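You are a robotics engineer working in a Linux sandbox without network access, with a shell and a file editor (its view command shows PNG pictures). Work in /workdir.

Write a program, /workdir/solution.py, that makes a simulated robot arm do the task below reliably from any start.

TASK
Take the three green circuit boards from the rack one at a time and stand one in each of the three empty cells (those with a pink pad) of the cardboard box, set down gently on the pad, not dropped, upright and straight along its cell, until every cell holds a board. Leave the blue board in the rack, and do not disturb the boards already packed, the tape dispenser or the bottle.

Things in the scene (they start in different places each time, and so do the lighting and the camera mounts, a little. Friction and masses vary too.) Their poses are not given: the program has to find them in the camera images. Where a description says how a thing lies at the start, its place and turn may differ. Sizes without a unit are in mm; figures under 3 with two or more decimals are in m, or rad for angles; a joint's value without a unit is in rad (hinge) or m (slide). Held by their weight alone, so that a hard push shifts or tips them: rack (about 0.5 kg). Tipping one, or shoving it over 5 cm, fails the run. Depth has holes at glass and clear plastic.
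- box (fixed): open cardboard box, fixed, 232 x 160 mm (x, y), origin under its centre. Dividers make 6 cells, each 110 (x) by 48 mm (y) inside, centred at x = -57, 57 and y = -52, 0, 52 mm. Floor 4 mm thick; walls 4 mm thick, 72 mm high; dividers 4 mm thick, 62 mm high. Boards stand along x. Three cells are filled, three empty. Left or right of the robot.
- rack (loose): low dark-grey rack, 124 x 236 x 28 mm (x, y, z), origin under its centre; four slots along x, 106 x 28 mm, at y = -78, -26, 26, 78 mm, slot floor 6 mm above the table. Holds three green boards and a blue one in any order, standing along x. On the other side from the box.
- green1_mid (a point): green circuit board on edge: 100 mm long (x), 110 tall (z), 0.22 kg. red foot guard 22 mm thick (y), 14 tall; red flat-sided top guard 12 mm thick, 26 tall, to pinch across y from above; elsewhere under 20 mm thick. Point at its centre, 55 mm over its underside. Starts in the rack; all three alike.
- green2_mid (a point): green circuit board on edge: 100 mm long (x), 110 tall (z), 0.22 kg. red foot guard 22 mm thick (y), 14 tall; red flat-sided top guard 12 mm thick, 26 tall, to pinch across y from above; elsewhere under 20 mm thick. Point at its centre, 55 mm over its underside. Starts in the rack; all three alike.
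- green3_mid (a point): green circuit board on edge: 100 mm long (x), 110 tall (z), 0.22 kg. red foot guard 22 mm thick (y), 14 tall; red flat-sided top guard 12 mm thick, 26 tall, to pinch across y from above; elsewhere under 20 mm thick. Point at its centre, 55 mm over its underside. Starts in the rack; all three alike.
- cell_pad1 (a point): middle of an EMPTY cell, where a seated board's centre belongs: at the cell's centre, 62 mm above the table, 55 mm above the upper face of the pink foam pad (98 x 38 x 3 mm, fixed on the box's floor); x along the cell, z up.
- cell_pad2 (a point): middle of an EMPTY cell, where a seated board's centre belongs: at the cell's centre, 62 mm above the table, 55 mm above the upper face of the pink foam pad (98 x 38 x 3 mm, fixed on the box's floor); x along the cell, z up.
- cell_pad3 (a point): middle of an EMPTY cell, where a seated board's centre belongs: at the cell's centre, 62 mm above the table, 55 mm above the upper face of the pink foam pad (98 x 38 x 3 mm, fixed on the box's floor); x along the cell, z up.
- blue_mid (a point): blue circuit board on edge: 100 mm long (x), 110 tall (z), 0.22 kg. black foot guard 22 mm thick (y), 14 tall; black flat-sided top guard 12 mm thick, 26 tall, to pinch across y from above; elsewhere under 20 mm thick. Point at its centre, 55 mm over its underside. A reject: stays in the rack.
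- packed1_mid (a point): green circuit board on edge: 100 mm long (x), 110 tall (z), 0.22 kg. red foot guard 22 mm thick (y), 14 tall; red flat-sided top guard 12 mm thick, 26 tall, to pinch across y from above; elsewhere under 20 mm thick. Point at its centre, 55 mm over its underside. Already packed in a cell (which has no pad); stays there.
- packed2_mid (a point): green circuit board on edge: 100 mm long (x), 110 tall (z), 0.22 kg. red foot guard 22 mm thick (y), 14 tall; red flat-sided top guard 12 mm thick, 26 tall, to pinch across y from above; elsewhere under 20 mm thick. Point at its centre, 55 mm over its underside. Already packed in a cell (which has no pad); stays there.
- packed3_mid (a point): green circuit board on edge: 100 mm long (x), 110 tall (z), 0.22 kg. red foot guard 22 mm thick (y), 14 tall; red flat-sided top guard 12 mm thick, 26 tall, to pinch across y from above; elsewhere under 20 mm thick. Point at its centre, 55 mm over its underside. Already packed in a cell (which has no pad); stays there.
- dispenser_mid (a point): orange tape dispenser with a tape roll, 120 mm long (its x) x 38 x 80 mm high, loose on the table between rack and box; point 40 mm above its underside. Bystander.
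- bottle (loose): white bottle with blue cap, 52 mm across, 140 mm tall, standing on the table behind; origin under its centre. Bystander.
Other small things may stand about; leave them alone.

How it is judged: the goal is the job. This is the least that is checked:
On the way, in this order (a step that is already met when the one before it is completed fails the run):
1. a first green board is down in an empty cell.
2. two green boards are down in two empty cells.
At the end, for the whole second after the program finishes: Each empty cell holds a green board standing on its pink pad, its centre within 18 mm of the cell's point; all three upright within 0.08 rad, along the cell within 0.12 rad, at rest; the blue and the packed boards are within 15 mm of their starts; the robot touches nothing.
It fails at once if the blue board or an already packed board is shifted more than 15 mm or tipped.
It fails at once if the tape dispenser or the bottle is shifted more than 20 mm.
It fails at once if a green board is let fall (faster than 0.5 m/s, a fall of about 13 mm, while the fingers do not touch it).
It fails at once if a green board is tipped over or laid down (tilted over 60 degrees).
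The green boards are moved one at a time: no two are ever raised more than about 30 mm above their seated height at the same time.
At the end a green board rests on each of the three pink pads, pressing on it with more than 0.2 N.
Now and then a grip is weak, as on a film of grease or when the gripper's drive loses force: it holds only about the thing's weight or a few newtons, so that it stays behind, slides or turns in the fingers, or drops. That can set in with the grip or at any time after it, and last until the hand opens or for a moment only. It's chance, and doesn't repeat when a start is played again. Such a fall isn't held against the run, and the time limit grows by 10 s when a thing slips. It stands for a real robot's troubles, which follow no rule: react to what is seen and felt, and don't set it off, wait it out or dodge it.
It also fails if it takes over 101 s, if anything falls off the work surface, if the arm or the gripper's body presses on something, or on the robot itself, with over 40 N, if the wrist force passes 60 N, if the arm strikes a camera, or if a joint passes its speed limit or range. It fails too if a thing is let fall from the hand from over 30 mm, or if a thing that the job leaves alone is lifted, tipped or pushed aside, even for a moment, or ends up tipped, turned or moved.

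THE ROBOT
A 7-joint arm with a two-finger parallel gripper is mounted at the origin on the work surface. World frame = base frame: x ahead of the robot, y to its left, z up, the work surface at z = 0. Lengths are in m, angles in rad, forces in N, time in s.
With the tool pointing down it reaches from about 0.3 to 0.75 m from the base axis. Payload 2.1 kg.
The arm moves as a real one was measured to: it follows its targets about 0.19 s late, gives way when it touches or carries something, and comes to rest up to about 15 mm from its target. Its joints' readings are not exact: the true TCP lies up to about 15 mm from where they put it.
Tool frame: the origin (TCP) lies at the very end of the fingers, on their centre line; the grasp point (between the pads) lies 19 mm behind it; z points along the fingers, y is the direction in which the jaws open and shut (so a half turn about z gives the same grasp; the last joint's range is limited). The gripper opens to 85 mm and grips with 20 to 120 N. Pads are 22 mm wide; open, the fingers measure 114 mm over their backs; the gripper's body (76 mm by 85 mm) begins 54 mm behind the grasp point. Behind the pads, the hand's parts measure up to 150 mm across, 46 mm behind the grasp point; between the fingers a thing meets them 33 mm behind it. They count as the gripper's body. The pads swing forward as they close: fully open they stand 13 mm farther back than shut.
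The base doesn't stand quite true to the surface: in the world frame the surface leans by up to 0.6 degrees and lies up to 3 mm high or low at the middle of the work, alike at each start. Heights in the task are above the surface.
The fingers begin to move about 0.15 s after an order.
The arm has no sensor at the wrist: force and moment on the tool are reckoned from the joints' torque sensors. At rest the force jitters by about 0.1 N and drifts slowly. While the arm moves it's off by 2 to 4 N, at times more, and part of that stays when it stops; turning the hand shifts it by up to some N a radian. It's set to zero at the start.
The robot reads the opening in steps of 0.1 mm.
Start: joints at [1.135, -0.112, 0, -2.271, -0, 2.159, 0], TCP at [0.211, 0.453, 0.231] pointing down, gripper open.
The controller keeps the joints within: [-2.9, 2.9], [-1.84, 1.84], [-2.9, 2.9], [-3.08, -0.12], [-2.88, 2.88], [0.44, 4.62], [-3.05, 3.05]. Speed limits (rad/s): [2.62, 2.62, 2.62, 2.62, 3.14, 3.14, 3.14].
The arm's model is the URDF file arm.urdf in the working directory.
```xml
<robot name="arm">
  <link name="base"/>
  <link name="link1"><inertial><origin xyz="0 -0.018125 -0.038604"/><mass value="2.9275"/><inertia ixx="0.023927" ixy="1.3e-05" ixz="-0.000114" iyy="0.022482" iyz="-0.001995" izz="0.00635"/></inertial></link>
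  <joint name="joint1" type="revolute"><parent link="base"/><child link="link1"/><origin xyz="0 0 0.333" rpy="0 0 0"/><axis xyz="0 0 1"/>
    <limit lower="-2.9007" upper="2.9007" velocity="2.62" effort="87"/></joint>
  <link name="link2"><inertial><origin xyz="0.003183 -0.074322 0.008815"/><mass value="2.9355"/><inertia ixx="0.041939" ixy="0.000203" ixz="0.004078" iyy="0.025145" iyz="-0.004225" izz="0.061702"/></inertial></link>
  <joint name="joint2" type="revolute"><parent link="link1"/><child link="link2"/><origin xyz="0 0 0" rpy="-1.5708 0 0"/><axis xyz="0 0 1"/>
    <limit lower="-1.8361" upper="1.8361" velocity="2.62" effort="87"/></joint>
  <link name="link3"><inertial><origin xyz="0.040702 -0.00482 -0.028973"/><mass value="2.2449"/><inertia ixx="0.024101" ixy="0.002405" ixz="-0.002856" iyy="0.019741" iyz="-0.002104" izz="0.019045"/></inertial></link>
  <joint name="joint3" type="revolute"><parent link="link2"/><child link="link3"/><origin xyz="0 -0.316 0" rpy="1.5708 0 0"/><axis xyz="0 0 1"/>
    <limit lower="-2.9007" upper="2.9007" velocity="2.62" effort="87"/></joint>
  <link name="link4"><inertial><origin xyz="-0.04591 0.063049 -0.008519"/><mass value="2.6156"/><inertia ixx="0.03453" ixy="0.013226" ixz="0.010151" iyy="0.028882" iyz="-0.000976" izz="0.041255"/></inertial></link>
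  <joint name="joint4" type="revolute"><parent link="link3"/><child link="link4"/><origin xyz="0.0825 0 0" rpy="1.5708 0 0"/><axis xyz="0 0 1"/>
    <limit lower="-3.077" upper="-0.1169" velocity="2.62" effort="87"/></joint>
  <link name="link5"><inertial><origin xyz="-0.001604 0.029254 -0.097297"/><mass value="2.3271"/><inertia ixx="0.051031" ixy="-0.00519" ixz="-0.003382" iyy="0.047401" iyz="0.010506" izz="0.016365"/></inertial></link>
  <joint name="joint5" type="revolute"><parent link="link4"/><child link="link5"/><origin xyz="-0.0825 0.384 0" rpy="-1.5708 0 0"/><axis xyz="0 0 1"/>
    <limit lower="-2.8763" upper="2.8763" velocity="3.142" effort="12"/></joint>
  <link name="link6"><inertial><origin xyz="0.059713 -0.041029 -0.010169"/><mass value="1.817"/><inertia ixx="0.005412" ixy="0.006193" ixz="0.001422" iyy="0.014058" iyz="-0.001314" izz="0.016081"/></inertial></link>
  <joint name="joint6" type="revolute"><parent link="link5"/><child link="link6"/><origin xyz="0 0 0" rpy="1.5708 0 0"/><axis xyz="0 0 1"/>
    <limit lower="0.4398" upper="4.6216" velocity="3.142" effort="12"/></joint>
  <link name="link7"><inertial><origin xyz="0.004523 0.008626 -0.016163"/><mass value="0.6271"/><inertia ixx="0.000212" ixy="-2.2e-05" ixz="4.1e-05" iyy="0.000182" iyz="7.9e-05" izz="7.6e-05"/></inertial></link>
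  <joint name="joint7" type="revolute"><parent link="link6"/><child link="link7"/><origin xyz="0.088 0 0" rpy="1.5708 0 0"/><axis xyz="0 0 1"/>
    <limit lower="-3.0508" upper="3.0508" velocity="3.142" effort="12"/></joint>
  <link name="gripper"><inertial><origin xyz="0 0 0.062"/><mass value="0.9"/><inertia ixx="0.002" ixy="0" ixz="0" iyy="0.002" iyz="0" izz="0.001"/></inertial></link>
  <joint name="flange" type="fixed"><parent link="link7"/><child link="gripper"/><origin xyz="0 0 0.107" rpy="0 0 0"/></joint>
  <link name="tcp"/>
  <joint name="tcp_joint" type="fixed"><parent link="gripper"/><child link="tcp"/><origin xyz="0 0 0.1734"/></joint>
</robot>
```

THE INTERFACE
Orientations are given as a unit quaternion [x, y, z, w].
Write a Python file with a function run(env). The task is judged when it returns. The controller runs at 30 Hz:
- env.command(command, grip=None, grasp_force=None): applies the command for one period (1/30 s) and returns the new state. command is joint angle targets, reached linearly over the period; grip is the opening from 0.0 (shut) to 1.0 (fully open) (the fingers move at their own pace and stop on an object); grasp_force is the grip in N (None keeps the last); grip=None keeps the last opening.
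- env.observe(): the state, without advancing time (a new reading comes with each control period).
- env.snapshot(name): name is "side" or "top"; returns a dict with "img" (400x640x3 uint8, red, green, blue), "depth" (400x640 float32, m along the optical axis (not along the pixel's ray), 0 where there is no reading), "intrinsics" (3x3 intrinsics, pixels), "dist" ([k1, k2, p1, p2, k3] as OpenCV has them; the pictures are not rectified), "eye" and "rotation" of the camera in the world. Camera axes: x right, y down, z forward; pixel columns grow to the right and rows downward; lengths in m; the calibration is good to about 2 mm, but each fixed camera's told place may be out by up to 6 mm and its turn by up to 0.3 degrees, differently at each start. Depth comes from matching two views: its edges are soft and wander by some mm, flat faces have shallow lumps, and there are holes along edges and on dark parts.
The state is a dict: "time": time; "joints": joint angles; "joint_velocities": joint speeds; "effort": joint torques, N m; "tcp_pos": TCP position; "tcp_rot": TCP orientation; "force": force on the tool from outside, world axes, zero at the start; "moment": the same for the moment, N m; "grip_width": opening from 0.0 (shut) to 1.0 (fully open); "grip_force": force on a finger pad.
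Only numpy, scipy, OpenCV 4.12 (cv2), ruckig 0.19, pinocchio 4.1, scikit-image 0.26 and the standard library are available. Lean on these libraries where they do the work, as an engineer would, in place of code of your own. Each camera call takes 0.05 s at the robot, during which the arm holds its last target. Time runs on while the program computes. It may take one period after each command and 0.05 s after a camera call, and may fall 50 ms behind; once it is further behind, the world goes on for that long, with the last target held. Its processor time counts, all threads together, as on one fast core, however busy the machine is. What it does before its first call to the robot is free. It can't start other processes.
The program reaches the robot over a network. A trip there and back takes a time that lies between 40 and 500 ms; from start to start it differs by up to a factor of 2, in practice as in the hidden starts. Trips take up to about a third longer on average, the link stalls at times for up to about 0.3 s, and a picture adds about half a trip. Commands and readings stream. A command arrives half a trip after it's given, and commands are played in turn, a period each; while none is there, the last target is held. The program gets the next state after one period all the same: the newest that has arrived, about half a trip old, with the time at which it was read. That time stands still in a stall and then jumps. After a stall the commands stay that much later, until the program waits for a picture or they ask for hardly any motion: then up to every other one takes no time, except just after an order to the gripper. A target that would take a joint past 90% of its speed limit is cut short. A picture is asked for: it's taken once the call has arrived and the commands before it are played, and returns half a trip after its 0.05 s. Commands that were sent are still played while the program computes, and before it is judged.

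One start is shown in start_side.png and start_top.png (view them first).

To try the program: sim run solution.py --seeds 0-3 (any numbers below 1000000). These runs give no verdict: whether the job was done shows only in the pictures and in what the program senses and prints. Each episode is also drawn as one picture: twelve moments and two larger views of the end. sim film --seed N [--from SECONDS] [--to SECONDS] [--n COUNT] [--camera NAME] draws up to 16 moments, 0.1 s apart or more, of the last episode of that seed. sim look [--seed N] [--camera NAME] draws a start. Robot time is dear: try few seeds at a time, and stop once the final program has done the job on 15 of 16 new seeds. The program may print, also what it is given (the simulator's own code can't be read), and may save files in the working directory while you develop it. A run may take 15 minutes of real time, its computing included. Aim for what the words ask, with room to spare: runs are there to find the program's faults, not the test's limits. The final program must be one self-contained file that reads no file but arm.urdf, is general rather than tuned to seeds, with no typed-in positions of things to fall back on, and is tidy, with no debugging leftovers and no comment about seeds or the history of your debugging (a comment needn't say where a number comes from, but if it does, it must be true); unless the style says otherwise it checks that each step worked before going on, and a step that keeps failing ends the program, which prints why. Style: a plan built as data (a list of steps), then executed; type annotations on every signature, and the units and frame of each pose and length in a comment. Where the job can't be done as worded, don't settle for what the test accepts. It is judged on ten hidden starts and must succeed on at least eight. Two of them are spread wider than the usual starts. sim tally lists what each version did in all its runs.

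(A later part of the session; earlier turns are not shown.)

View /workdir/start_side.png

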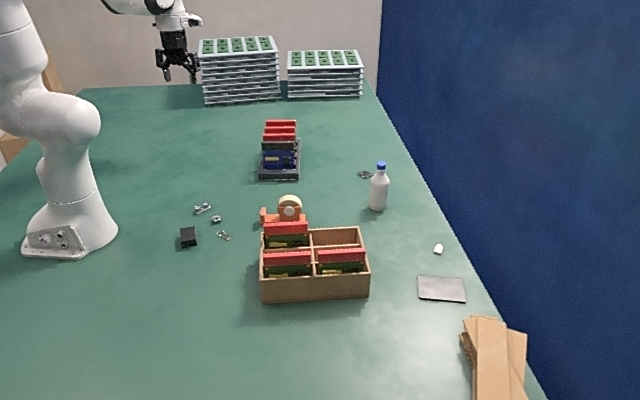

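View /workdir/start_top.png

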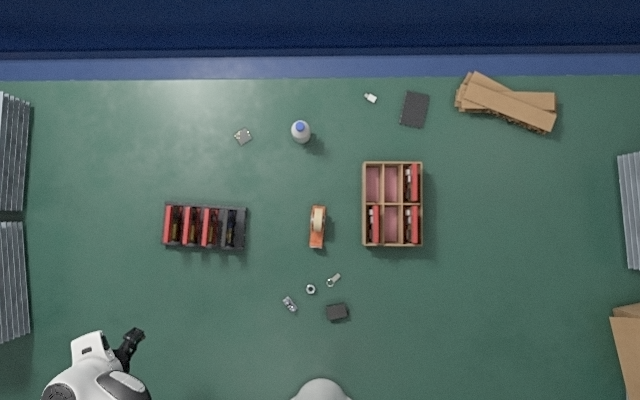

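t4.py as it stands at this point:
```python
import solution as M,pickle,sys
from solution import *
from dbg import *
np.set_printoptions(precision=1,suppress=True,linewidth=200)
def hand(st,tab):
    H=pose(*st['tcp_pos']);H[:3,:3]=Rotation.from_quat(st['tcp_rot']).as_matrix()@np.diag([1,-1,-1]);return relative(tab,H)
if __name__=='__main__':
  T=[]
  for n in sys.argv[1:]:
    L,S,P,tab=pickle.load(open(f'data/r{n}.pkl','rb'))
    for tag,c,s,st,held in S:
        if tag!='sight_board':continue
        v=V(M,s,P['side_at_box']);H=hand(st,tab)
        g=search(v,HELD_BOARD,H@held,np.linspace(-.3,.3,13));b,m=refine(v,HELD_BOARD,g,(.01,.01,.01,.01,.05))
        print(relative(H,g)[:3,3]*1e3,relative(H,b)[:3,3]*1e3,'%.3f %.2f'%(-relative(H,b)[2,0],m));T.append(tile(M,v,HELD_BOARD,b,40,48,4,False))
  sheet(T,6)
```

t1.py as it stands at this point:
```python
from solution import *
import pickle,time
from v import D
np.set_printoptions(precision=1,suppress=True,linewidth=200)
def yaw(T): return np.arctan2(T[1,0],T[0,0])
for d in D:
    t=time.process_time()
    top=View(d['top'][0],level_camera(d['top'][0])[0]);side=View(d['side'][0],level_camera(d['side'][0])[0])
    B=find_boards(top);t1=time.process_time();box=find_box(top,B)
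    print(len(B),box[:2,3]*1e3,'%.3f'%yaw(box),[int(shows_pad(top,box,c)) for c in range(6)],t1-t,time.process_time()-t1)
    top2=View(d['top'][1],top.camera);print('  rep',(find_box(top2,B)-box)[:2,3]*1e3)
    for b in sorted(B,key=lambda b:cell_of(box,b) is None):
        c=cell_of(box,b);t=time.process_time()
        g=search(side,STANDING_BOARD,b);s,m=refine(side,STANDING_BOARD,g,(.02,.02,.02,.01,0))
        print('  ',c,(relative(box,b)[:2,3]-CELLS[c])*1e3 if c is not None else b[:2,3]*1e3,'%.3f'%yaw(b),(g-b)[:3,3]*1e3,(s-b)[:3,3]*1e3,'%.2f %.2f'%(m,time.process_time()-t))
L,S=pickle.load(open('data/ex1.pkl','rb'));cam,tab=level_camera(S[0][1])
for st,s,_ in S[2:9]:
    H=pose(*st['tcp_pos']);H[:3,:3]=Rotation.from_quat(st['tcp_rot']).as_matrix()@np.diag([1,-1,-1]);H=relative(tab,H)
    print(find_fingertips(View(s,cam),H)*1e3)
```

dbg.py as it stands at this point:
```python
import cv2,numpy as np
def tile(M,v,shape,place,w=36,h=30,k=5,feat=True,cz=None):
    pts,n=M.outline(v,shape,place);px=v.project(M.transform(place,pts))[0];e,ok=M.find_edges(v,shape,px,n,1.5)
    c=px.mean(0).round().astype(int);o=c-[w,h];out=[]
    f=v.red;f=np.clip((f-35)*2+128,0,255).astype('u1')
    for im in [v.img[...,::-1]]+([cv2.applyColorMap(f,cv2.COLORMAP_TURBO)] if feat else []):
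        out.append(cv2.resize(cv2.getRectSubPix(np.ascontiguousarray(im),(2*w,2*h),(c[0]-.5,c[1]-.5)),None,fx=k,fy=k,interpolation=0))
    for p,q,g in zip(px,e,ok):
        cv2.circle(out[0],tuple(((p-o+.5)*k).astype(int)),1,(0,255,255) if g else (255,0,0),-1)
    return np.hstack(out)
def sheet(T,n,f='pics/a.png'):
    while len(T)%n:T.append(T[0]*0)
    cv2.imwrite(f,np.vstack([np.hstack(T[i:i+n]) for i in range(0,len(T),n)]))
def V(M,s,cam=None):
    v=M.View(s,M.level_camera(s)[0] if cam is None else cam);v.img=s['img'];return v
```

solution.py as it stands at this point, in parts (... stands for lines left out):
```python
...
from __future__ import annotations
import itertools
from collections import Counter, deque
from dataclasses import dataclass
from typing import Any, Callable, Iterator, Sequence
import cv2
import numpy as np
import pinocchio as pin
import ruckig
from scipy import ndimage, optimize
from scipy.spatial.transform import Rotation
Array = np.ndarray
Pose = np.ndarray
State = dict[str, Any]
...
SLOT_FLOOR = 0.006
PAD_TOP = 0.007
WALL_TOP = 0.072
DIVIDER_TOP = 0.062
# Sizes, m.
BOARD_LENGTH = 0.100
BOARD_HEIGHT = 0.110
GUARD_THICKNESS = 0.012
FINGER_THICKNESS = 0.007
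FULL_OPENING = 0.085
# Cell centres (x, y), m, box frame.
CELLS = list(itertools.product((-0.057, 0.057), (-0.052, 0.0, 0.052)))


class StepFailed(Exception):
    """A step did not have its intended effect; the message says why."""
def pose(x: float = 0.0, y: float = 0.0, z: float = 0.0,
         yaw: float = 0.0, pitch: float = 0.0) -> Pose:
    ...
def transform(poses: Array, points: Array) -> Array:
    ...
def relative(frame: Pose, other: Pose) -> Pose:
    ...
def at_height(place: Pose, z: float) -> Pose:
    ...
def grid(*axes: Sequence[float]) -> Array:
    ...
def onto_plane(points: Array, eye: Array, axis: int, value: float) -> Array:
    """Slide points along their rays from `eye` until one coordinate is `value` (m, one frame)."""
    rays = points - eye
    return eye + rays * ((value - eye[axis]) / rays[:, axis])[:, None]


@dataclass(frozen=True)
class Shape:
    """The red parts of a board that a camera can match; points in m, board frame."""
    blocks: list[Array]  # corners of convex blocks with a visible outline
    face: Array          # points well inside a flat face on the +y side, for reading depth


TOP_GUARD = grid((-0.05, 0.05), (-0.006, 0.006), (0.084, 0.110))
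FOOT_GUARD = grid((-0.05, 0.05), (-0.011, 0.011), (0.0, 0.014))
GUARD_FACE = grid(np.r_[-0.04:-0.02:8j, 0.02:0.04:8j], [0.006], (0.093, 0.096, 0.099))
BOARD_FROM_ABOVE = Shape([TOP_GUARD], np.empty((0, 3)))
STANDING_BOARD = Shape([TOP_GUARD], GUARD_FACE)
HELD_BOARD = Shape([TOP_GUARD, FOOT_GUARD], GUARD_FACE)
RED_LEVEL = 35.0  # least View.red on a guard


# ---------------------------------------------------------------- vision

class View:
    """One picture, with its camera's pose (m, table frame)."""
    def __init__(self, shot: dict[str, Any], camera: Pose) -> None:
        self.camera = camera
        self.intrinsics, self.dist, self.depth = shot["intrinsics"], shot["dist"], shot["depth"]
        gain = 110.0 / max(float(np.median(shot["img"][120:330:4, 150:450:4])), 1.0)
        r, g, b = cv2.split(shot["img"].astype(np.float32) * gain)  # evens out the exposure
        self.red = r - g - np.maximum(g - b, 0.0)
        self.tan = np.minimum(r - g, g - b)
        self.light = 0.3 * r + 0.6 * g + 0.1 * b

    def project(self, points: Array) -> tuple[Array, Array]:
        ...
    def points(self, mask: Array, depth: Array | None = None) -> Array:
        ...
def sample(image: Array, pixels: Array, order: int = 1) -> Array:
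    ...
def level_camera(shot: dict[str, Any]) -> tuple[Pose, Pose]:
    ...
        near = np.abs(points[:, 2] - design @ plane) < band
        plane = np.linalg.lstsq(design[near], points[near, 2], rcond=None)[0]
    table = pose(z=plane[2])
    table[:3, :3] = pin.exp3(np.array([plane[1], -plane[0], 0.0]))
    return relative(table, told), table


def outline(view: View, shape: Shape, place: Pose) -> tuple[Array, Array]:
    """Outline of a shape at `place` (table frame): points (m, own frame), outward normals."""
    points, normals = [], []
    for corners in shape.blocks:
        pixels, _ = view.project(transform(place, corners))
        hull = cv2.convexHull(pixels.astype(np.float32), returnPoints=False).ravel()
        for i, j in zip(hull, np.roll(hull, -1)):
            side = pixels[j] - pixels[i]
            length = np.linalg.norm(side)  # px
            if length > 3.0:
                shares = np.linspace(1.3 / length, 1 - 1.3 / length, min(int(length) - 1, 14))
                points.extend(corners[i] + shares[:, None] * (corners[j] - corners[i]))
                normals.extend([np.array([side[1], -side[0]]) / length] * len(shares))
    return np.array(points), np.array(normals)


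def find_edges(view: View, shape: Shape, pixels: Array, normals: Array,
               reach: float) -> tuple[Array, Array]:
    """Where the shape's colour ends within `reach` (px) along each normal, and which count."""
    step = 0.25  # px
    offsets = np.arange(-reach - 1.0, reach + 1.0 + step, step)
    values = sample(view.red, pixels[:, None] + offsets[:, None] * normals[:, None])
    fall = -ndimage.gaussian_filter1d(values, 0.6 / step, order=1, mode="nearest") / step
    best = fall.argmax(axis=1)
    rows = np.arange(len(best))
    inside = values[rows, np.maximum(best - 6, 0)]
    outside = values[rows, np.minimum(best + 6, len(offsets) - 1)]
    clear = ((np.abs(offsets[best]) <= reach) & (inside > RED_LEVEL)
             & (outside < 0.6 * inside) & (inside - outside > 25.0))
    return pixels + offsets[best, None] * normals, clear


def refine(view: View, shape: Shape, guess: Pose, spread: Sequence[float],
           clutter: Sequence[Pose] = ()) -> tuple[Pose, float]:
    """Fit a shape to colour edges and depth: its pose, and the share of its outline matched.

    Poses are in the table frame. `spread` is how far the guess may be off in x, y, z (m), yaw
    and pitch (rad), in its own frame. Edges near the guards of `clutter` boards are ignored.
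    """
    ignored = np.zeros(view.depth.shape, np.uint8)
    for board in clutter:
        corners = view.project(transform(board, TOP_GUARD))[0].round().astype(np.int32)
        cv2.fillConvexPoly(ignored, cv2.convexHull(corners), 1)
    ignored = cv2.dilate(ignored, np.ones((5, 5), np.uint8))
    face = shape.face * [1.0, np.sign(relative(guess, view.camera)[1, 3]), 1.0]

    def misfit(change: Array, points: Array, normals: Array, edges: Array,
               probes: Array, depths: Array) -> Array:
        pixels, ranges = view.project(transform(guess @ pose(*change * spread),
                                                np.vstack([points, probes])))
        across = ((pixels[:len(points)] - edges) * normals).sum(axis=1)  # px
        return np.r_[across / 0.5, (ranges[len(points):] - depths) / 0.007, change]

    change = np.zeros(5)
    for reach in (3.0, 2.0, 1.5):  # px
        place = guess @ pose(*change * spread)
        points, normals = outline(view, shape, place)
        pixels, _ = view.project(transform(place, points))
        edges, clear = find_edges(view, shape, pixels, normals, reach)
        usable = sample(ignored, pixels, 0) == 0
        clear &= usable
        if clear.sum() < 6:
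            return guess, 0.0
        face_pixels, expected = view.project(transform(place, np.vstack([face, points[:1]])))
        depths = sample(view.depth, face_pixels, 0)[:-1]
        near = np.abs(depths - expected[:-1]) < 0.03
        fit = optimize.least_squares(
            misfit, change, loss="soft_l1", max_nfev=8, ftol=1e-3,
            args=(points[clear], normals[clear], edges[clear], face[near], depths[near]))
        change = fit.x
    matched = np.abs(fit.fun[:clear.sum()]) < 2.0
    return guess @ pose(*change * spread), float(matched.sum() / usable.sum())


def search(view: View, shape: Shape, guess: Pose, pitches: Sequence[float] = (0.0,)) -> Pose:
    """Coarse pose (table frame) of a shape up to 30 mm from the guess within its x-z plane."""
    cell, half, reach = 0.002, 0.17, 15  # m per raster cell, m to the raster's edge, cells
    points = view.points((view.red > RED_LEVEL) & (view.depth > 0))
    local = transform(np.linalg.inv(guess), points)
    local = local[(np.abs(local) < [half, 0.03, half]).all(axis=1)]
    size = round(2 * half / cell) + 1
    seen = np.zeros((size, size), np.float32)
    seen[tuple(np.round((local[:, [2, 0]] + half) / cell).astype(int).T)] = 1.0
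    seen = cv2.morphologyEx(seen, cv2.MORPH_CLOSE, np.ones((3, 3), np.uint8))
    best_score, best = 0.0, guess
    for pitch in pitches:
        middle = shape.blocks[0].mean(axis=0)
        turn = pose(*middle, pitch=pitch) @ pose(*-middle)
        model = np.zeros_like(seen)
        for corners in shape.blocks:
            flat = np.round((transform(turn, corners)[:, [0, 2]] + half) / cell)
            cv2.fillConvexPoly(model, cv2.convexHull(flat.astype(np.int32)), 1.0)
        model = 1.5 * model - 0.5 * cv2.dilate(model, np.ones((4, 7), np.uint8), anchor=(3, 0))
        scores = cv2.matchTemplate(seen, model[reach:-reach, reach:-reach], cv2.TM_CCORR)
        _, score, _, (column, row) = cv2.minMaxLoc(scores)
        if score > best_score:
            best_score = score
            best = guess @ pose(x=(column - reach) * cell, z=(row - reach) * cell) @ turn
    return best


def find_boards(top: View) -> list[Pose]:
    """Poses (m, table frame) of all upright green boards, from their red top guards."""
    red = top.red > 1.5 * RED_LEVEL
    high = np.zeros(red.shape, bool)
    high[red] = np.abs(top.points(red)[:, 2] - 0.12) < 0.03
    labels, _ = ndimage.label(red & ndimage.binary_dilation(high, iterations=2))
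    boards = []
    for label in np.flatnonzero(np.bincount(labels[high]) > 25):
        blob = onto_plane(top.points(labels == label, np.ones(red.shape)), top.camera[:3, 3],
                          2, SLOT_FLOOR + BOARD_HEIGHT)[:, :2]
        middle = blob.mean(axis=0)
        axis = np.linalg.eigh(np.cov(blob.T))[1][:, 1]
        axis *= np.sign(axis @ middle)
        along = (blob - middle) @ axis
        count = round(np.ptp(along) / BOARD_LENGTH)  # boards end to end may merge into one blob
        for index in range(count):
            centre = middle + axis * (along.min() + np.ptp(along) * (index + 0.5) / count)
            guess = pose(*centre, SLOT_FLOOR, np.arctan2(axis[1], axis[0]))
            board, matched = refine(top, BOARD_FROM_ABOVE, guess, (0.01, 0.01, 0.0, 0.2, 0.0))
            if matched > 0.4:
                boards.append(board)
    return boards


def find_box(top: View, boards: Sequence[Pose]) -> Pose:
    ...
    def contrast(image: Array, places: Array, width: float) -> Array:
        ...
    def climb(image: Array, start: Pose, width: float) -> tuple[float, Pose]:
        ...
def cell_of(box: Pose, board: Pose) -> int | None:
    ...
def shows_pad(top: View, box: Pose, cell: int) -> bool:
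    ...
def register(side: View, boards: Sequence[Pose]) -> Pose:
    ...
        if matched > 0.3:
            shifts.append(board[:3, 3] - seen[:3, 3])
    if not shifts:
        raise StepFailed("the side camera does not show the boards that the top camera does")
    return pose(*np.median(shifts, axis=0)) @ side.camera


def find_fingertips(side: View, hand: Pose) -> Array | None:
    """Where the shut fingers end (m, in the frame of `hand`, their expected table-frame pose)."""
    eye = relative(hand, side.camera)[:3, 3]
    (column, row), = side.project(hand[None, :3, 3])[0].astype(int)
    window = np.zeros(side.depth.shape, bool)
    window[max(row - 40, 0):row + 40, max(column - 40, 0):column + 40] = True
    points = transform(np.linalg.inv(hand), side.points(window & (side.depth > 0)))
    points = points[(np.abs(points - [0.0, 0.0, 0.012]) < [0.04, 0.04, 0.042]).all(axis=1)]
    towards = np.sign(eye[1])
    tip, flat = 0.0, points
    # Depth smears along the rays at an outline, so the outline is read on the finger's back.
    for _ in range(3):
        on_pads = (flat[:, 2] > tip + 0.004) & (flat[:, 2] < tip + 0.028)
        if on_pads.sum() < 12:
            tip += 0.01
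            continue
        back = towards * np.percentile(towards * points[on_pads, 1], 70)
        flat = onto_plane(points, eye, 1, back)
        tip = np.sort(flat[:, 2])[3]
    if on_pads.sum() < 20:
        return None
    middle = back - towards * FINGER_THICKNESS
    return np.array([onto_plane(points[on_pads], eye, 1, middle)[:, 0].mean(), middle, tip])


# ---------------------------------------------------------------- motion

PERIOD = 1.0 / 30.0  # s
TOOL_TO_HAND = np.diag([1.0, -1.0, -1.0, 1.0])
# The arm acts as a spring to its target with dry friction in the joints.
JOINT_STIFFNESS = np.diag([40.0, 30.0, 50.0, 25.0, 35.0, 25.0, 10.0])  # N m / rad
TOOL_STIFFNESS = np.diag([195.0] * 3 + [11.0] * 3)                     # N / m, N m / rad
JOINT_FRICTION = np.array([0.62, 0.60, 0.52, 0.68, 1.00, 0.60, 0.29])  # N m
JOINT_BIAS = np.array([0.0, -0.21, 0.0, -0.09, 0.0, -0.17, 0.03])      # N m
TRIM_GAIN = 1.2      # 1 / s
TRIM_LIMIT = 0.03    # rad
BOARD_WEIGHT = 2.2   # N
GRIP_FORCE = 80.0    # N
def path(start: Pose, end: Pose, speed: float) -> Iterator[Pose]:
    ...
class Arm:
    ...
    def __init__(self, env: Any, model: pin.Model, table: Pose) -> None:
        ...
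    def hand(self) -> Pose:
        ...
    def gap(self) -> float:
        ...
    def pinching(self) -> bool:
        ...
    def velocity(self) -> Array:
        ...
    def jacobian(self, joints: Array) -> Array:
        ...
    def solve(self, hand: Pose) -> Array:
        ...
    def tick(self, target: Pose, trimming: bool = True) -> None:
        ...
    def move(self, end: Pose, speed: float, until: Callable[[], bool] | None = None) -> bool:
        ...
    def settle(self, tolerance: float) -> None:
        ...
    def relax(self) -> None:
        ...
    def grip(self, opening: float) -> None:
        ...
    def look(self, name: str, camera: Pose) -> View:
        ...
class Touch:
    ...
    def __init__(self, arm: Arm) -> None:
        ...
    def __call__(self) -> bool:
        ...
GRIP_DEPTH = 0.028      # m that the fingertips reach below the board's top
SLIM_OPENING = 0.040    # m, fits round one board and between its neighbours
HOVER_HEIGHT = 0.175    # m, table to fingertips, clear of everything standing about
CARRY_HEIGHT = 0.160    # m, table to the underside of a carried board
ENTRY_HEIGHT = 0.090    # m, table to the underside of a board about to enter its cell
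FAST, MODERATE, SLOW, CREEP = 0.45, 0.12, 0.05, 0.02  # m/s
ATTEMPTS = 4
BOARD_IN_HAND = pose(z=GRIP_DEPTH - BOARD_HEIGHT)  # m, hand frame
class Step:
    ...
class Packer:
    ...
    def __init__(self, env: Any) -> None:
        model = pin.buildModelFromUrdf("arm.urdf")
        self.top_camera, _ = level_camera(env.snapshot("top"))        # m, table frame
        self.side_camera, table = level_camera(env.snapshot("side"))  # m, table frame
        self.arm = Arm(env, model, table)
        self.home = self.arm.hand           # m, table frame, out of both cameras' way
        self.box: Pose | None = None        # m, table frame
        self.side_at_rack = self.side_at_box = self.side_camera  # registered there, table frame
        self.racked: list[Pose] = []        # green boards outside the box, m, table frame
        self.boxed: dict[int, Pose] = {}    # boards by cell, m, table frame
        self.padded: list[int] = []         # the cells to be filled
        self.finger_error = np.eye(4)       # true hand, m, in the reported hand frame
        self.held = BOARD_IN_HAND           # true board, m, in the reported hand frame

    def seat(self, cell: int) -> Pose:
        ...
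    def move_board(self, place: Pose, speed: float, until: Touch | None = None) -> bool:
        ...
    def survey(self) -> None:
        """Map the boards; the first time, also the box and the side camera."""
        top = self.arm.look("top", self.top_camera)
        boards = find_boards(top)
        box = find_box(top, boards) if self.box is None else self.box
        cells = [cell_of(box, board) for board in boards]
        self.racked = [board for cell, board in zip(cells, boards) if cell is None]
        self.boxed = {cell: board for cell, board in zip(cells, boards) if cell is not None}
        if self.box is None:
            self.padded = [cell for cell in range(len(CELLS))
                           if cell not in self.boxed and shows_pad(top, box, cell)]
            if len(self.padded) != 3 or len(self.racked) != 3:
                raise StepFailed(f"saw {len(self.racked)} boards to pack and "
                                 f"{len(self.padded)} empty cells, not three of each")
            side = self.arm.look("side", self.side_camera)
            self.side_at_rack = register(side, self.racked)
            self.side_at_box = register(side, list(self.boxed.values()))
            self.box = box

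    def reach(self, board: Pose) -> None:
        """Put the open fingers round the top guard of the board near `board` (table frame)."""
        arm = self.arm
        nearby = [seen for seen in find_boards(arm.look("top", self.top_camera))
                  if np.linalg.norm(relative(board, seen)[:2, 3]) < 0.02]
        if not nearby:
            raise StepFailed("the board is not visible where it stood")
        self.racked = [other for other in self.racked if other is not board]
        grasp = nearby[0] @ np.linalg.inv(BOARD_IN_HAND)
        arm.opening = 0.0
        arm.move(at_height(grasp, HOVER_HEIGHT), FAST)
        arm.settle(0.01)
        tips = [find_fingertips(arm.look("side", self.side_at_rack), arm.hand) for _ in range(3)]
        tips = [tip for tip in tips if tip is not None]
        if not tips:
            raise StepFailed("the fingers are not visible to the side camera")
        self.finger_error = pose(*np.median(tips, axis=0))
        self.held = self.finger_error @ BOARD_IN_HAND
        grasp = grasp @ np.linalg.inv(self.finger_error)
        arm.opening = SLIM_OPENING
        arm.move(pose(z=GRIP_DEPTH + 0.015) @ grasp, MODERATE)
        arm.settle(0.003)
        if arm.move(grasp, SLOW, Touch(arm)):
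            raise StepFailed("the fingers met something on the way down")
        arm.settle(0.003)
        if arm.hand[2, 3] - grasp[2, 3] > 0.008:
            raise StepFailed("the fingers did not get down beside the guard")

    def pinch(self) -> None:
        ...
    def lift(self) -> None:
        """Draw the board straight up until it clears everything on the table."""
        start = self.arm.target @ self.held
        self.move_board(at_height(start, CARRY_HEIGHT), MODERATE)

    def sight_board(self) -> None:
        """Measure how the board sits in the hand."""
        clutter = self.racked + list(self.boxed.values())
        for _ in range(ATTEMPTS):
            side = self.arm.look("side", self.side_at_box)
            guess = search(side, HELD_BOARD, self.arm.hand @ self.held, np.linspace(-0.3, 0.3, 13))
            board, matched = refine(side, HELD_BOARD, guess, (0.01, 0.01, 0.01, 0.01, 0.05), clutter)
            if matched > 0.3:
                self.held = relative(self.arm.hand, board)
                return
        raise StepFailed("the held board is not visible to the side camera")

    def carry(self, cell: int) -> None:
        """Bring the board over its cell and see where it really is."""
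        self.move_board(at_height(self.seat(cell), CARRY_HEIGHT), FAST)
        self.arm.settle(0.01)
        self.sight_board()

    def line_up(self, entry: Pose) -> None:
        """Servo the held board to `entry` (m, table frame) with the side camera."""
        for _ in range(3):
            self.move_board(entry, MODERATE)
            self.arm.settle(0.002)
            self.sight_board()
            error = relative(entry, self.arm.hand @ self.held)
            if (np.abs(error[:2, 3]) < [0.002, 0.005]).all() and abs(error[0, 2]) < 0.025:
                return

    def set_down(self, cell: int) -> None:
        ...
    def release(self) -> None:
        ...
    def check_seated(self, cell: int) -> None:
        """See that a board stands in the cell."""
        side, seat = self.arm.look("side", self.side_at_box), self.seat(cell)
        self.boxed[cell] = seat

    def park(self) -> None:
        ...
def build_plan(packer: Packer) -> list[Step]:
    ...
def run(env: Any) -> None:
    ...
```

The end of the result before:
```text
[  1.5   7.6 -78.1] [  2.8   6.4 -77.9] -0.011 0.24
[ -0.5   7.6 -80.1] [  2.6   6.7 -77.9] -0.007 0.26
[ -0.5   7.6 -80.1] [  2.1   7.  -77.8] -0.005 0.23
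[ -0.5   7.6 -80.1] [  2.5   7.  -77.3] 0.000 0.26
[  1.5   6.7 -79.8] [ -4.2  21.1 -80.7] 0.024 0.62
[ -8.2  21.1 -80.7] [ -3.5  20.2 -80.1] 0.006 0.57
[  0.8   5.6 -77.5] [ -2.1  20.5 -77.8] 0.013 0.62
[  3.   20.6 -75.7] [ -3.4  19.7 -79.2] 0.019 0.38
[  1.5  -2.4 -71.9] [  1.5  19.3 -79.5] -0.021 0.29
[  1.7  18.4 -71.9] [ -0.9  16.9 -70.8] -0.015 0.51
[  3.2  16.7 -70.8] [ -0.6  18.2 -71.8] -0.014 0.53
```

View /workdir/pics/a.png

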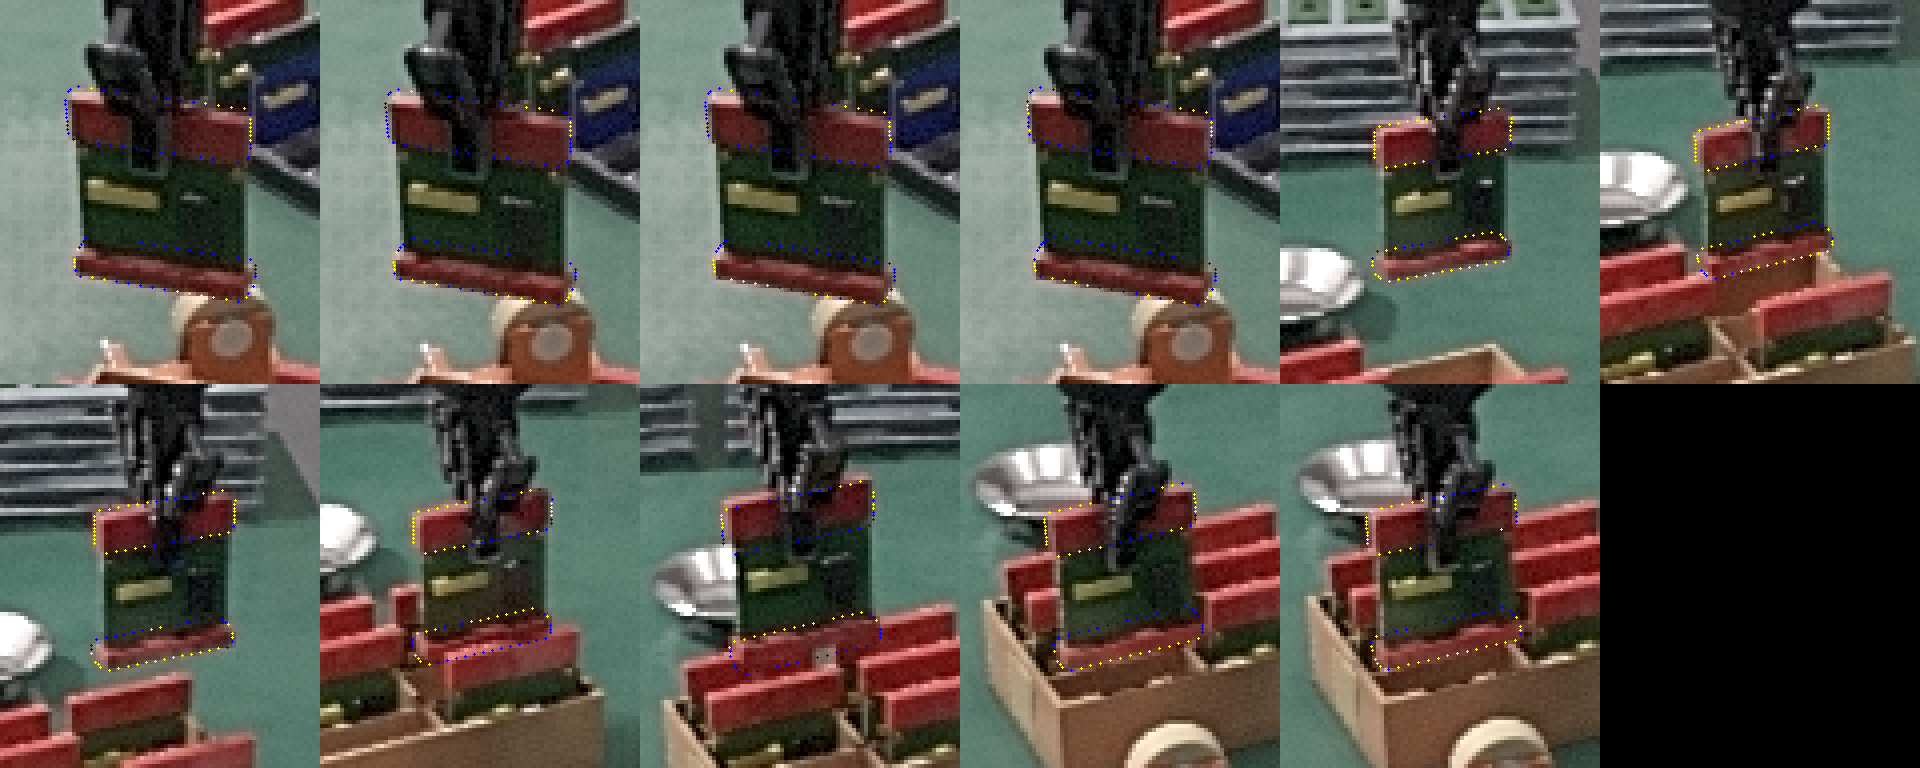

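```bash
cd /workdir; cat > t5.py <<'E'
from t4 import *
T=[]
for n in sys.argv[1:]:
    L,S,P,tab=pickle.load(open(f'data/r{n}.pkl','rb'));bg=V(M,S[1][2],P['side_at_rack'])
    for tag,c,s,st,held in S:
        if tag!='reach' or c!='side':continue
        v=V(M,s,P['side_at_rack']);H=hand(st,tab);(p,),(d,)=v.project(H[None,:3,3]);u,w=p.astype(int)
        zz=cv2.applyColorMap(np.clip((s['depth']-d+.06)/.12*255,0,255).astype('u1'),cv2.COLORMAP_TURBO);zz[s['depth']==0]=0
        df=np.clip(abs(s['img'].astype(int)-bg.img)*3,0,255).astype('u1')
        T.append(cv2.resize(np.hstack([a[w-30:w+12,u-18:u+18] for a in(s['img'][...,::-1],zz,df)]),None,fx=5,fy=5,interpolation=0))
sheet(T,3)
E
python t5.py 66335 90929
```

View /workdir/pics/a.png

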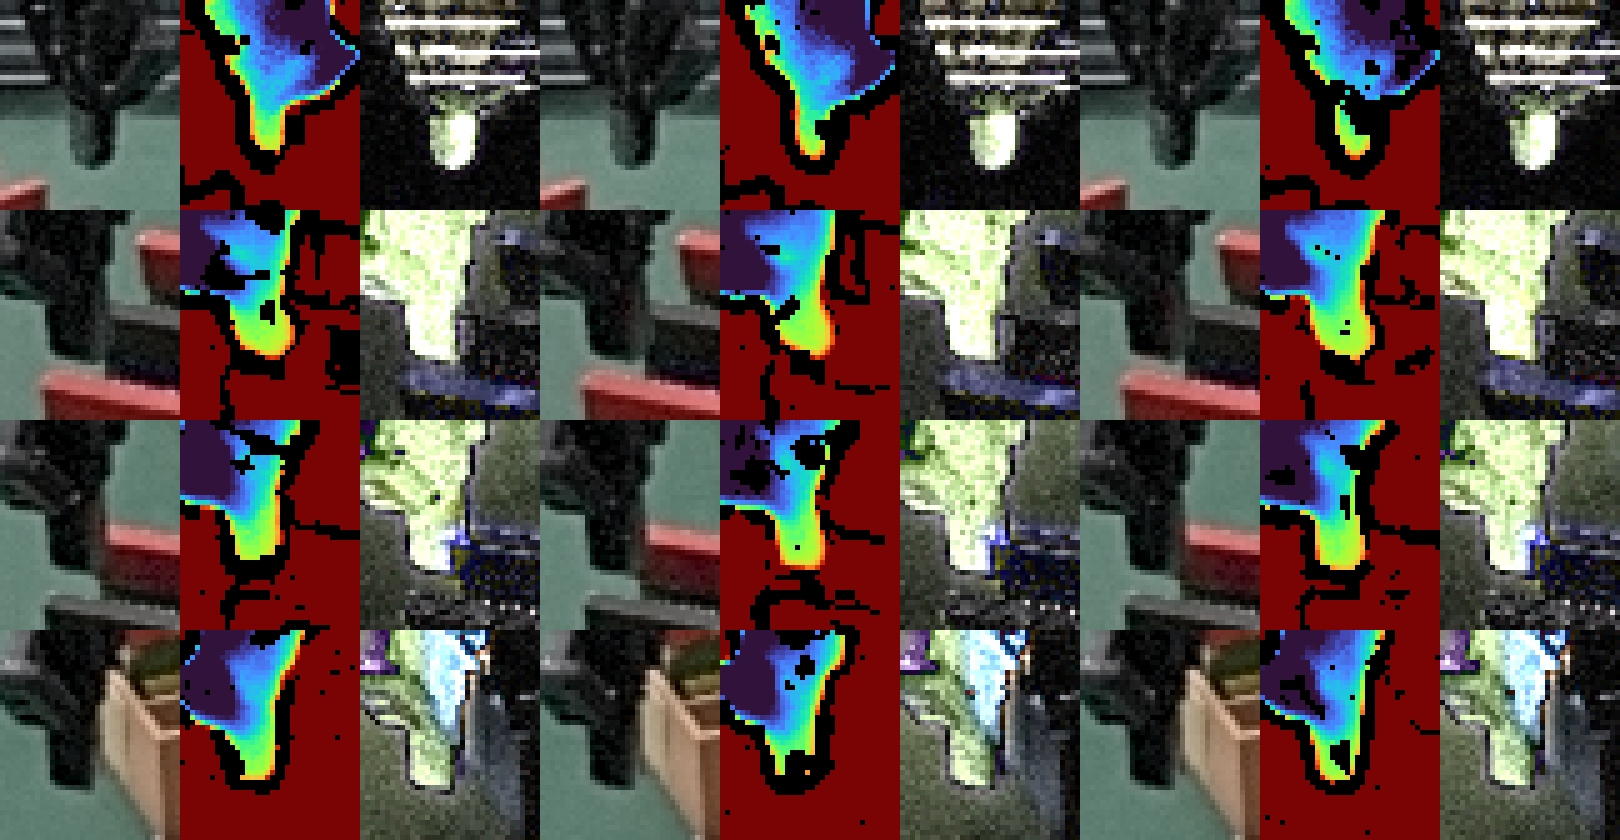

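```bash
cd /workdir; cat > ed.py <<'E'
s=open('solution.py').read()
def rep(a,b):
    global s
    assert a in s,a
    s=s.replace(a,b)
def cut(a,b,t):
    global s
    i=s.index(a);j=s.index(b,i) if b else len(s);s=s[:i]+t+s[j:]
def save(): open('solution.py','w').write(s);open('dev.py','w').write(s+open('wrap.py').read())
E
python - <<'E'
from ed import *
cut("def find_fingertips","# ---------------------------------------------------------------- motion",'''def find_fingertips(side: View, backdrop: View, hand: Pose) -> Array | None:
    """Where the shut fingers end (m, in the frame of `hand`, their expected table-frame pose).

    They show as darker than `backdrop`, the same view without the arm, and by their depth.
    """
    zoom, half, reach = 4, 40, 14  # raster cells per px, px to the window's edge, px searched
    (tip,), (distance,) = side.project(hand[None, :3, 3])
    behind = np.clip(backdrop.brightest, 1.0, 115.0)
    darker = np.clip((0.62 - side.brightest / behind) / 0.2, -1.0, 1.0)
    nearer = np.sign(side.depth) * np.where(np.abs(side.depth - distance) < 0.045, 1.0, -1.0)
    evidence = darker * np.clip((behind - 40.0) / 40.0, 0.0, 1.0) + 0.6 * nearer
    to_raster = np.c_[np.eye(2), half - tip] * zoom
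    evidence = cv2.warpAffine(evidence.astype(np.float32), to_raster, (2 * half * zoom,) * 2)
    corners = (side.project(transform(hand, SHUT_FINGERS))[0] - tip + half) * zoom
    model = np.zeros_like(evidence)
    cv2.fillConvexPoly(model, cv2.convexHull(corners.round().astype(np.int32)), 1.0)
    model = 2.0 * model - cv2.dilate(model, np.ones((17, 17), np.uint8), anchor=(8, 0))
    crop = slice(reach * zoom, -reach * zoom)
    _, score, _, best = cv2.minMaxLoc(cv2.matchTemplate(evidence, model[crop, crop], cv2.TM_CCORR))
    shift = np.array(best) / zoom - reach  # px

    back = FINGER_BACK * [1.0, np.sign(relative(hand, side.camera)[1, 3]), 1.0]
    pixels, expected = side.project(transform(hand, back))
    farther = sample(side.depth, pixels + shift, 0) - expected
    farther = farther[np.abs(farther) < 0.04]
    if score < 0.25 * np.abs(model).sum() or len(farther) < 6:
        return None
    local = relative(side.camera, hand)[:3, 3]
    local[:2] += shift * distance / side.intrinsics[0, 0]
    local *= 1.0 + np.median(farther) / distance
    return transform(relative(hand, side.camera), local[None])[0]


''')
rep("        self.light =","        self.brightest = np.maximum(np.maximum(r, g), b)\n        self.light =")
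rep("FINGER_THICKNESS = 0.007\n","")
rep("RED_LEVEL = 35.0  # least View.red on a guard",'''SHADED_RED, LIT_RED = 18.0, 52.0  # least View.red on a guard's side and on its top
# Corners of the two shut fingertips and points on the back of one; m, hand frame.
SHUT_FINGERS = grid((-0.0105, 0.0105), (-0.007, 0.007), (0.0, 0.028))
FINGER_BACK = grid((-0.004, -0.001, 0.001, 0.004), [0.007], np.linspace(0.010, 0.026, 7))''')
rep("1.5 * RED_LEVEL","LIT_RED");rep("RED_LEVEL","SHADED_RED");rep("inside - outside > 25.0","inside - outside > SHADED_RED")
rep("FOOT_GUARD = grid((-0.05, 0.05), (-0.011, 0.011), (0.0, 0.014))",'''FOOT_GUARD = np.vstack([grid((-0.05, 0.05), (-0.011, 0.011), [0.0]),
                        grid((-0.05, 0.05), (0.001, 0.011), [0.014])])  # the board hides the rest''')
rep('"""The red parts of a board that a camera can match; points in m, board frame."""','"""The red parts of a board as a camera on its +y side sees them; m, board frame."""')
rep("flat face on the +y side,","flat face,")
rep("def outline(view: View, shape: Shape, place: Pose)","def outline(view: View, blocks: Sequence[Array], place: Pose)")
rep("Outline of a shape at","Outline of blocks at")
rep('''    for corners in shape.blocks:
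        pixels''','''    for corners in blocks:
        pixels''')
rep('''def find_edges(view: View, shape: Shape, pixels: Array, normals: Array,
               reach: float)''','def find_edges(view: View, pixels: Array, normals: Array, reach: float)')
rep("Where the shape's colour ends","Where the red ends")
rep("find_edges(view, shape, ","find_edges(view, ")
rep("    face = shape.face * [1.0, np.sign(relative(guess, view.camera)[1, 3]), 1.0]",'''    mirror = [1.0, np.sign(relative(guess, view.camera)[1, 3]), 1.0]
    blocks, face = [corners * mirror for corners in shape.blocks], shape.face * mirror''')
rep("outline(view, shape, place)","outline(view, blocks, place)")
rep('''            best = guess @ pose(x=(column - reach) * cell, z=(row - reach) * cell) @ turn
    return best
''','''            best = guess @ pose(x=(column - reach) * cell, z=(row - reach) * cell) @ turn
    local = transform(relative(best, guess), local) - middle
    on_guard = (np.abs(local[:, [0, 2]]) < [0.042, 0.008]).all(axis=1)
    if not on_guard.any():
        return best
    face = np.sign(relative(best, view.camera)[1, 3]) * GUARD_THICKNESS / 2
    return best @ pose(y=np.median(local[on_guard, 1]) - face)
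''')
rep('''    best_score, best = 0.0, guess
    for pitch in pitches:
        middle = shape.blocks[0].mean(axis=0)
''','''    best_score, best, middle = 0.0, guess, TOP_GUARD.mean(axis=0)
    for pitch in pitches:
''')
rep("of a shape up to 30 mm from the guess within its x-z plane.","of a board up to 30 mm from the guess, at one of the pitches.")
rep('''            side = self.arm.look("side", self.side_camera)
''','''            self.backdrop = side = self.arm.look("side", self.side_camera)
''')
rep('''        self.finger_error = np.eye(4)       # true hand, m, in the reported hand frame
''','''        self.backdrop: View | None = None   # side view without the arm
        self.tips: list[Array] = []         # sightings of the true TCP, m, reported hand frame
''')
cut("        tips = [find_f","        arm.opening = SLIM",'''        tips = [find_fingertips(arm.look("side", self.side_at_rack), self.backdrop, arm.hand)
                for _ in range(2 if self.tips else 4)]
        self.tips += [tip for tip in tips if tip is not None]
        if not self.tips:
            raise StepFailed("the fingers are not visible to the side camera")
        true_hand = pose(*np.median(self.tips[-4:], axis=0))  # m, reported hand frame
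        self.held = true_hand @ BOARD_IN_HAND
        grasp = grasp @ np.linalg.inv(true_hand)
''')
rep('''CARRY_HEIGHT), MODERATE)

    def sight_board(self) -> None:
        """Measure how the board sits in the hand."""''','''CARRY_HEIGHT), MODERATE)
        self.arm.settle(0.01)
        self.sight_board(self.side_at_rack)

    def sight_board(self, camera: Pose) -> None:
        """Measure how the board sits in the hand, given the side camera's table-frame pose."""''')
rep('''            side = self.arm.look("side", self.side_at_box)
''','''            side = self.arm.look("side", camera)
''')
rep("self.sight_board()","self.sight_board(self.side_at_box)")
rep('''        self.boxed[cell] = seat
''','''        red = transform(np.linalg.inv(seat), side.points(side.red > SHADED_RED))
        on_guard = (np.abs(red - TOP_GUARD.mean(axis=0)) < [0.05, 0.022, 0.02]).all(axis=1)
        if on_guard.sum() < 40:
            raise StepFailed("no top guard shows above the cell")
        self.boxed[cell] = seat
''')
save()
E
sed -i 's/M.outline(v,shape,place)/M.outline(v,[b*[1,-1,1] for b in shape.blocks],place)/; s/find_edges(v,shape,/find_edges(v,/' dbg.py
sed -i 's/^        zz=/        print(find_fingertips(v,bg,H)*1e3)\n        zz=/' t5.py
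python t5.py 66335 90929; python t4.py 66335 90929;OMP_NUM_THREADS=1 python t1.py 2>&1| grep -v rep | head -56
```

```text
[ 13.1  15.  -10.6]
[ 13.5  14.3 -10.5]
[ 7.8  8.2 -7.9]
[-2.6  1.  30.2]
[-3.5  3.2 30.2]
[-7.5  6.9  1.5]
[-2.2 -5.1 25.9]
[-9.2  7.   1.8]
[-9.4  7.2  1. ]
[-9.4  4.5 -0.6]
[-8.8  3.6  2. ]
[-9.9  3.6  3.1]
[  1.5   6.3 -78.1] [  2.9   7.4 -79.2] -0.006 0.76
[ -0.5   6.6 -78.1] [  2.7   7.6 -79.1] -0.004 0.82
[ -0.5   6.5 -78.1] [  2.5   7.7 -79.4] -0.007 0.78
[  1.5   6.4 -78.1] [  2.6   8.1 -79.5] -0.007 0.75
[  1.5  19.6 -79.8] [ -3.   20.8 -80. ] 0.010 0.86
[ -8.1  20.  -78.7] [ -4.9  19.5 -79.5] 0.013 0.80
[  0.8  19.8 -77.5] [ -2.4  20.2 -77.7] 0.016 0.88
[  2.2  20.3 -75.8] [ -4.1  19.2 -77.6] 0.016 0.63
[  1.5  18.  -71.9] [ -3.3  18.2 -72.5] 0.019 0.64
[  1.7  18.3 -71.9] [ -1.9  16.5 -71. ] -0.005 0.79
[  5.2  18.8 -70.7] [ -1.4  17.7 -72. ] -0.007 0.81
6 [ 552.4 -167.3] -0.345 [1, 0, 1, 0, 1, 0] 0.12567478799999998 0.049363559
   5 [ 0.3 -1.1] -0.343 [-6.2  0.6 -4. ] [-5.6  0.5 -2.4] 0.85 0.02
   3 [ 1.6 -1.5] -0.350 [-7.9  1.6 -2. ] [-5.3 -0.  -1.3] 0.90 0.02
   1 [-1.6 -1.9] -0.348 [-4.5 -0.7 -2. ] [-2.5 -1.7 -1.2] 0.98 0.01
   None [652.2 310.1] 0.656 [-5.4  0.4  0. ] [-8.4 -1.8 -0.1] 0.97 0.01
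   None [587.  391.3] 0.669 [-1.1 -5.1 -4. ] [-6.9 -8.7  3.7] 0.72 0.02
   None [554.3 431.5] 0.679 [-2.3 -3.6 -4. ] [-6.2 -5.7  1.9] 0.72 0.01
6 [615.4 189. ] 0.314 [1, 1, 1, 1, 1, 1] 0.09386956600000007 0.04695665799999993
   3 [1.  1.4] 0.304 [ 11.2 -15.8  -4. ] [  5.  -17.8  -0.7] 1.00 0.02
   1 [1.1 1.7] 0.294 [  9.3 -10.1  -6. ] [  6.  -16.6  -1.7] 0.74 0.02
   2 [-0.7  1.7] 0.303 [  6.9 -15.5  -6. ] [  8.4 -17.4  -1.3] 0.66 0.02
   None [ 499.7 -117.7] -0.378 [  3.5 -12.9  -2. ] [  6.4 -13.1  -0.5] 0.85 0.02
   None [ 462.  -214.3] -0.367 [  5.6 -13.4  -2. ] [  6.1 -12.7   0.1] 0.92 0.02
   None [ 442.7 -262.8] -0.373 [  2.  -11.3   0. ] [  6.7 -13.5  -0.2] 0.94 0.02
6 [ 571.7 -226.2] -0.285 [0, 0, 0, 1, 1, 1] 0.09963443799999983 0.05254708000000008
   2 [-1.2 -1.3] -0.287 [ -3.1   3.5 -10. ] [-0.   4.7 -1.8] 0.79 0.02
   1 [-2.4 -1.1] -0.292 [-3.   3.9 -4. ] [ 1.5  3.3 -2. ] 0.77 0.02
   0 [-1.3 -1.5] -0.295 [-2.7  4.9 -2. ] [-0.2  4.2 -2.4] 0.98 0.01
   None [475.3 247.3] -0.301 [-3.8  1.3 -2. ] [-2.8  1.4 -0.3] 0.50 0.01
   None [460.5 197.2] -0.304 [-7.2  3.9 -2. ] [-3.9  2.2 -0.5] 0.40 0.01
   None [444.6 147.4] -0.307 [-6.8  4.9  0. ] [-3.   2.9  0.5] 0.71 0.01
6 [483.3 231. ] 0.058 [1, 1, 1, 1, 1, 1] 0.08320567200000006 0.04951305000000006
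   5 [0.4 2.1] 0.043 [ 1.6  8.1 -6. ] [ 2.3  7.1 -1.7] 1.00 0.02
   0 [-0.3  1.5] 0.058 [-0.5  7.9 -2. ] [ 1.   6.  -1.3] 0.67 0.01
   1 [-0.4  1.3] 0.050 [ 1.7  5.5 -4. ] [ 2.   4.6 -0.2] 0.64 0.01
   None [ 496.6 -272.4] -0.322 [ 0.9  8.9 -2. ] [1.8 8.8 0.4] 0.96 0.01
   None [ 479.8 -321.4] -0.324 [0.4 7.5 0. ] [2.3 7.4 0.6] 1.00 0.01
   None [ 463.5 -371.2] -0.320 [0.4 7.7 2. ] [2.2 7.3 1. ] 0.98 0.01
6 [ 539.4 -211.2] -0.299 [1, 0, 1, 0, 0, 1] 0.08888423499999987 0.04676748800000019
   4 [ 1.5 -0.8] -0.302 [-1.2  2.8 -6. ] [ 2.2  2.1 -1.5] 1.00 0.02
   3 [ 0.8 -1.7] -0.293 [ 0.7  2.5 -2. ] [ 2.4  2.  -1.9] 1.00 0.02
   1 [-1.3 -0.9] -0.296 [ 2.1  0.1 -4. ] [ 3.6 -1.2 -0.8] 0.96 0.02
   None [625.9 178.9] -0.316 [-4.8 -1.7 -4. ] [-1.  -2.5  1.2] 0.68 0.01
   None [610.5 129.3] -0.330 [-2.2 -0.4  0. ] [-0.7 -1.9  0.3] 0.39 0.01
   None [593.8  80. ] -0.323 [-1.  -2.9  0. ] [ 0.1 -3.1  2.7] 0.71 0.01
6 [594.2 173.9] -0.157 [0, 1, 1, 1, 0, 0] 0.102446539 0.04837672900000012
   5 [-0.2  1.9] -0.165 [-2.2 -1.2  2. ] [-2.4 -5.4 -0.2] 0.65 0.01
   4 [0.1 2. ] -0.165 [-2.1 -0.7 -2. ] [ 0.1 -2.2 -1.9] 0.69 0.01
   0 [-0.8  1.5] -0.174 [ 3.6 -2.9 -4. ] [ 0.4 -3.1 -1.5] 1.00 0.02
   None [ 676.1 -191.3] -0.511 [-2.5 -0.4 -6. ] [-0.1 -0.6  1.3] 0.92 0.02
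   None [ 649.9 -236.4] -0.501 [-1.8  0.9 -4. ] [ 0.8 -0.9  0.4] 0.90 0.02
   None [ 625.7 -281.7] -0.506 [-2.1  0.4  0. ] [ 0.7 -0.2 -1.2] 0.88 0.01
6 [ 514.8 -328.3] -0.085 [0, 1, 0, 1, 1, 0] 0.08764200399999966 0.04989521900000016
   5 [ 0.9 -0.9] -0.086 [ 2.8  8.8 -4. ] [ 2.6  8.6 -1.3] 0.98 0.02
   2 [-0.2 -0.7] -0.089 [ 2.8  9.3 -4. ] [ 3.5  8.8 -1.5] 0.98 0.01
   0 [ 0.1 -1.2] -0.087 [ 2.9 10.5 -4. ] [ 2.8 10.5 -2.7] 0.83 0.01
   None [624.1 228.1] -0.019 [ 6.1  7.3 -2. ] [5.5 7.2 1.1] 0.65 0.01
   None [623.  175.9] -0.023 [2.2 9.4 0. ] [ 5.3 10.4  2.7] 0.68 0.01
   None [620.8  71.5] -0.032 [-1.6 11.  -2. ] [3.6 9.8 1.3] 0.95 0.01
6 [579.1 194.4] -0.192 [0, 0, 1, 1, 0, 1] 0.10017255899999977 0.05211401999999987
   4 [0.9 1.4] -0.186 [-6.1  0.  -6. ] [-4.3 -2.  -1.5] 0.95 0.01
   1 [-0.9  1.1] -0.190 [-8.2 -0.3 -2. ] [-4.3 -1.8 -1.3] 0.62 0.01
   0 [-0.5  1.3] -0.194 [-6.2 -0.2 -4. ] [-3.6 -1.3 -1.8] 0.71 0.01
   None [ 475.8 -146.9] 0.181 [-6.7  3.2  0. ] [-4.5  3.4 -0.3] 0.65 0.01
   None [465.9 -95.5] 0.181 [-4.4  1.7  0. ] [-3.8  2.5  0.4] 0.67 0.01
   None [446.7   7.5] 0.170 [-6.1 -0.2 -2. ] [-3.7  0.8  0.7] 1.00 0.01
```

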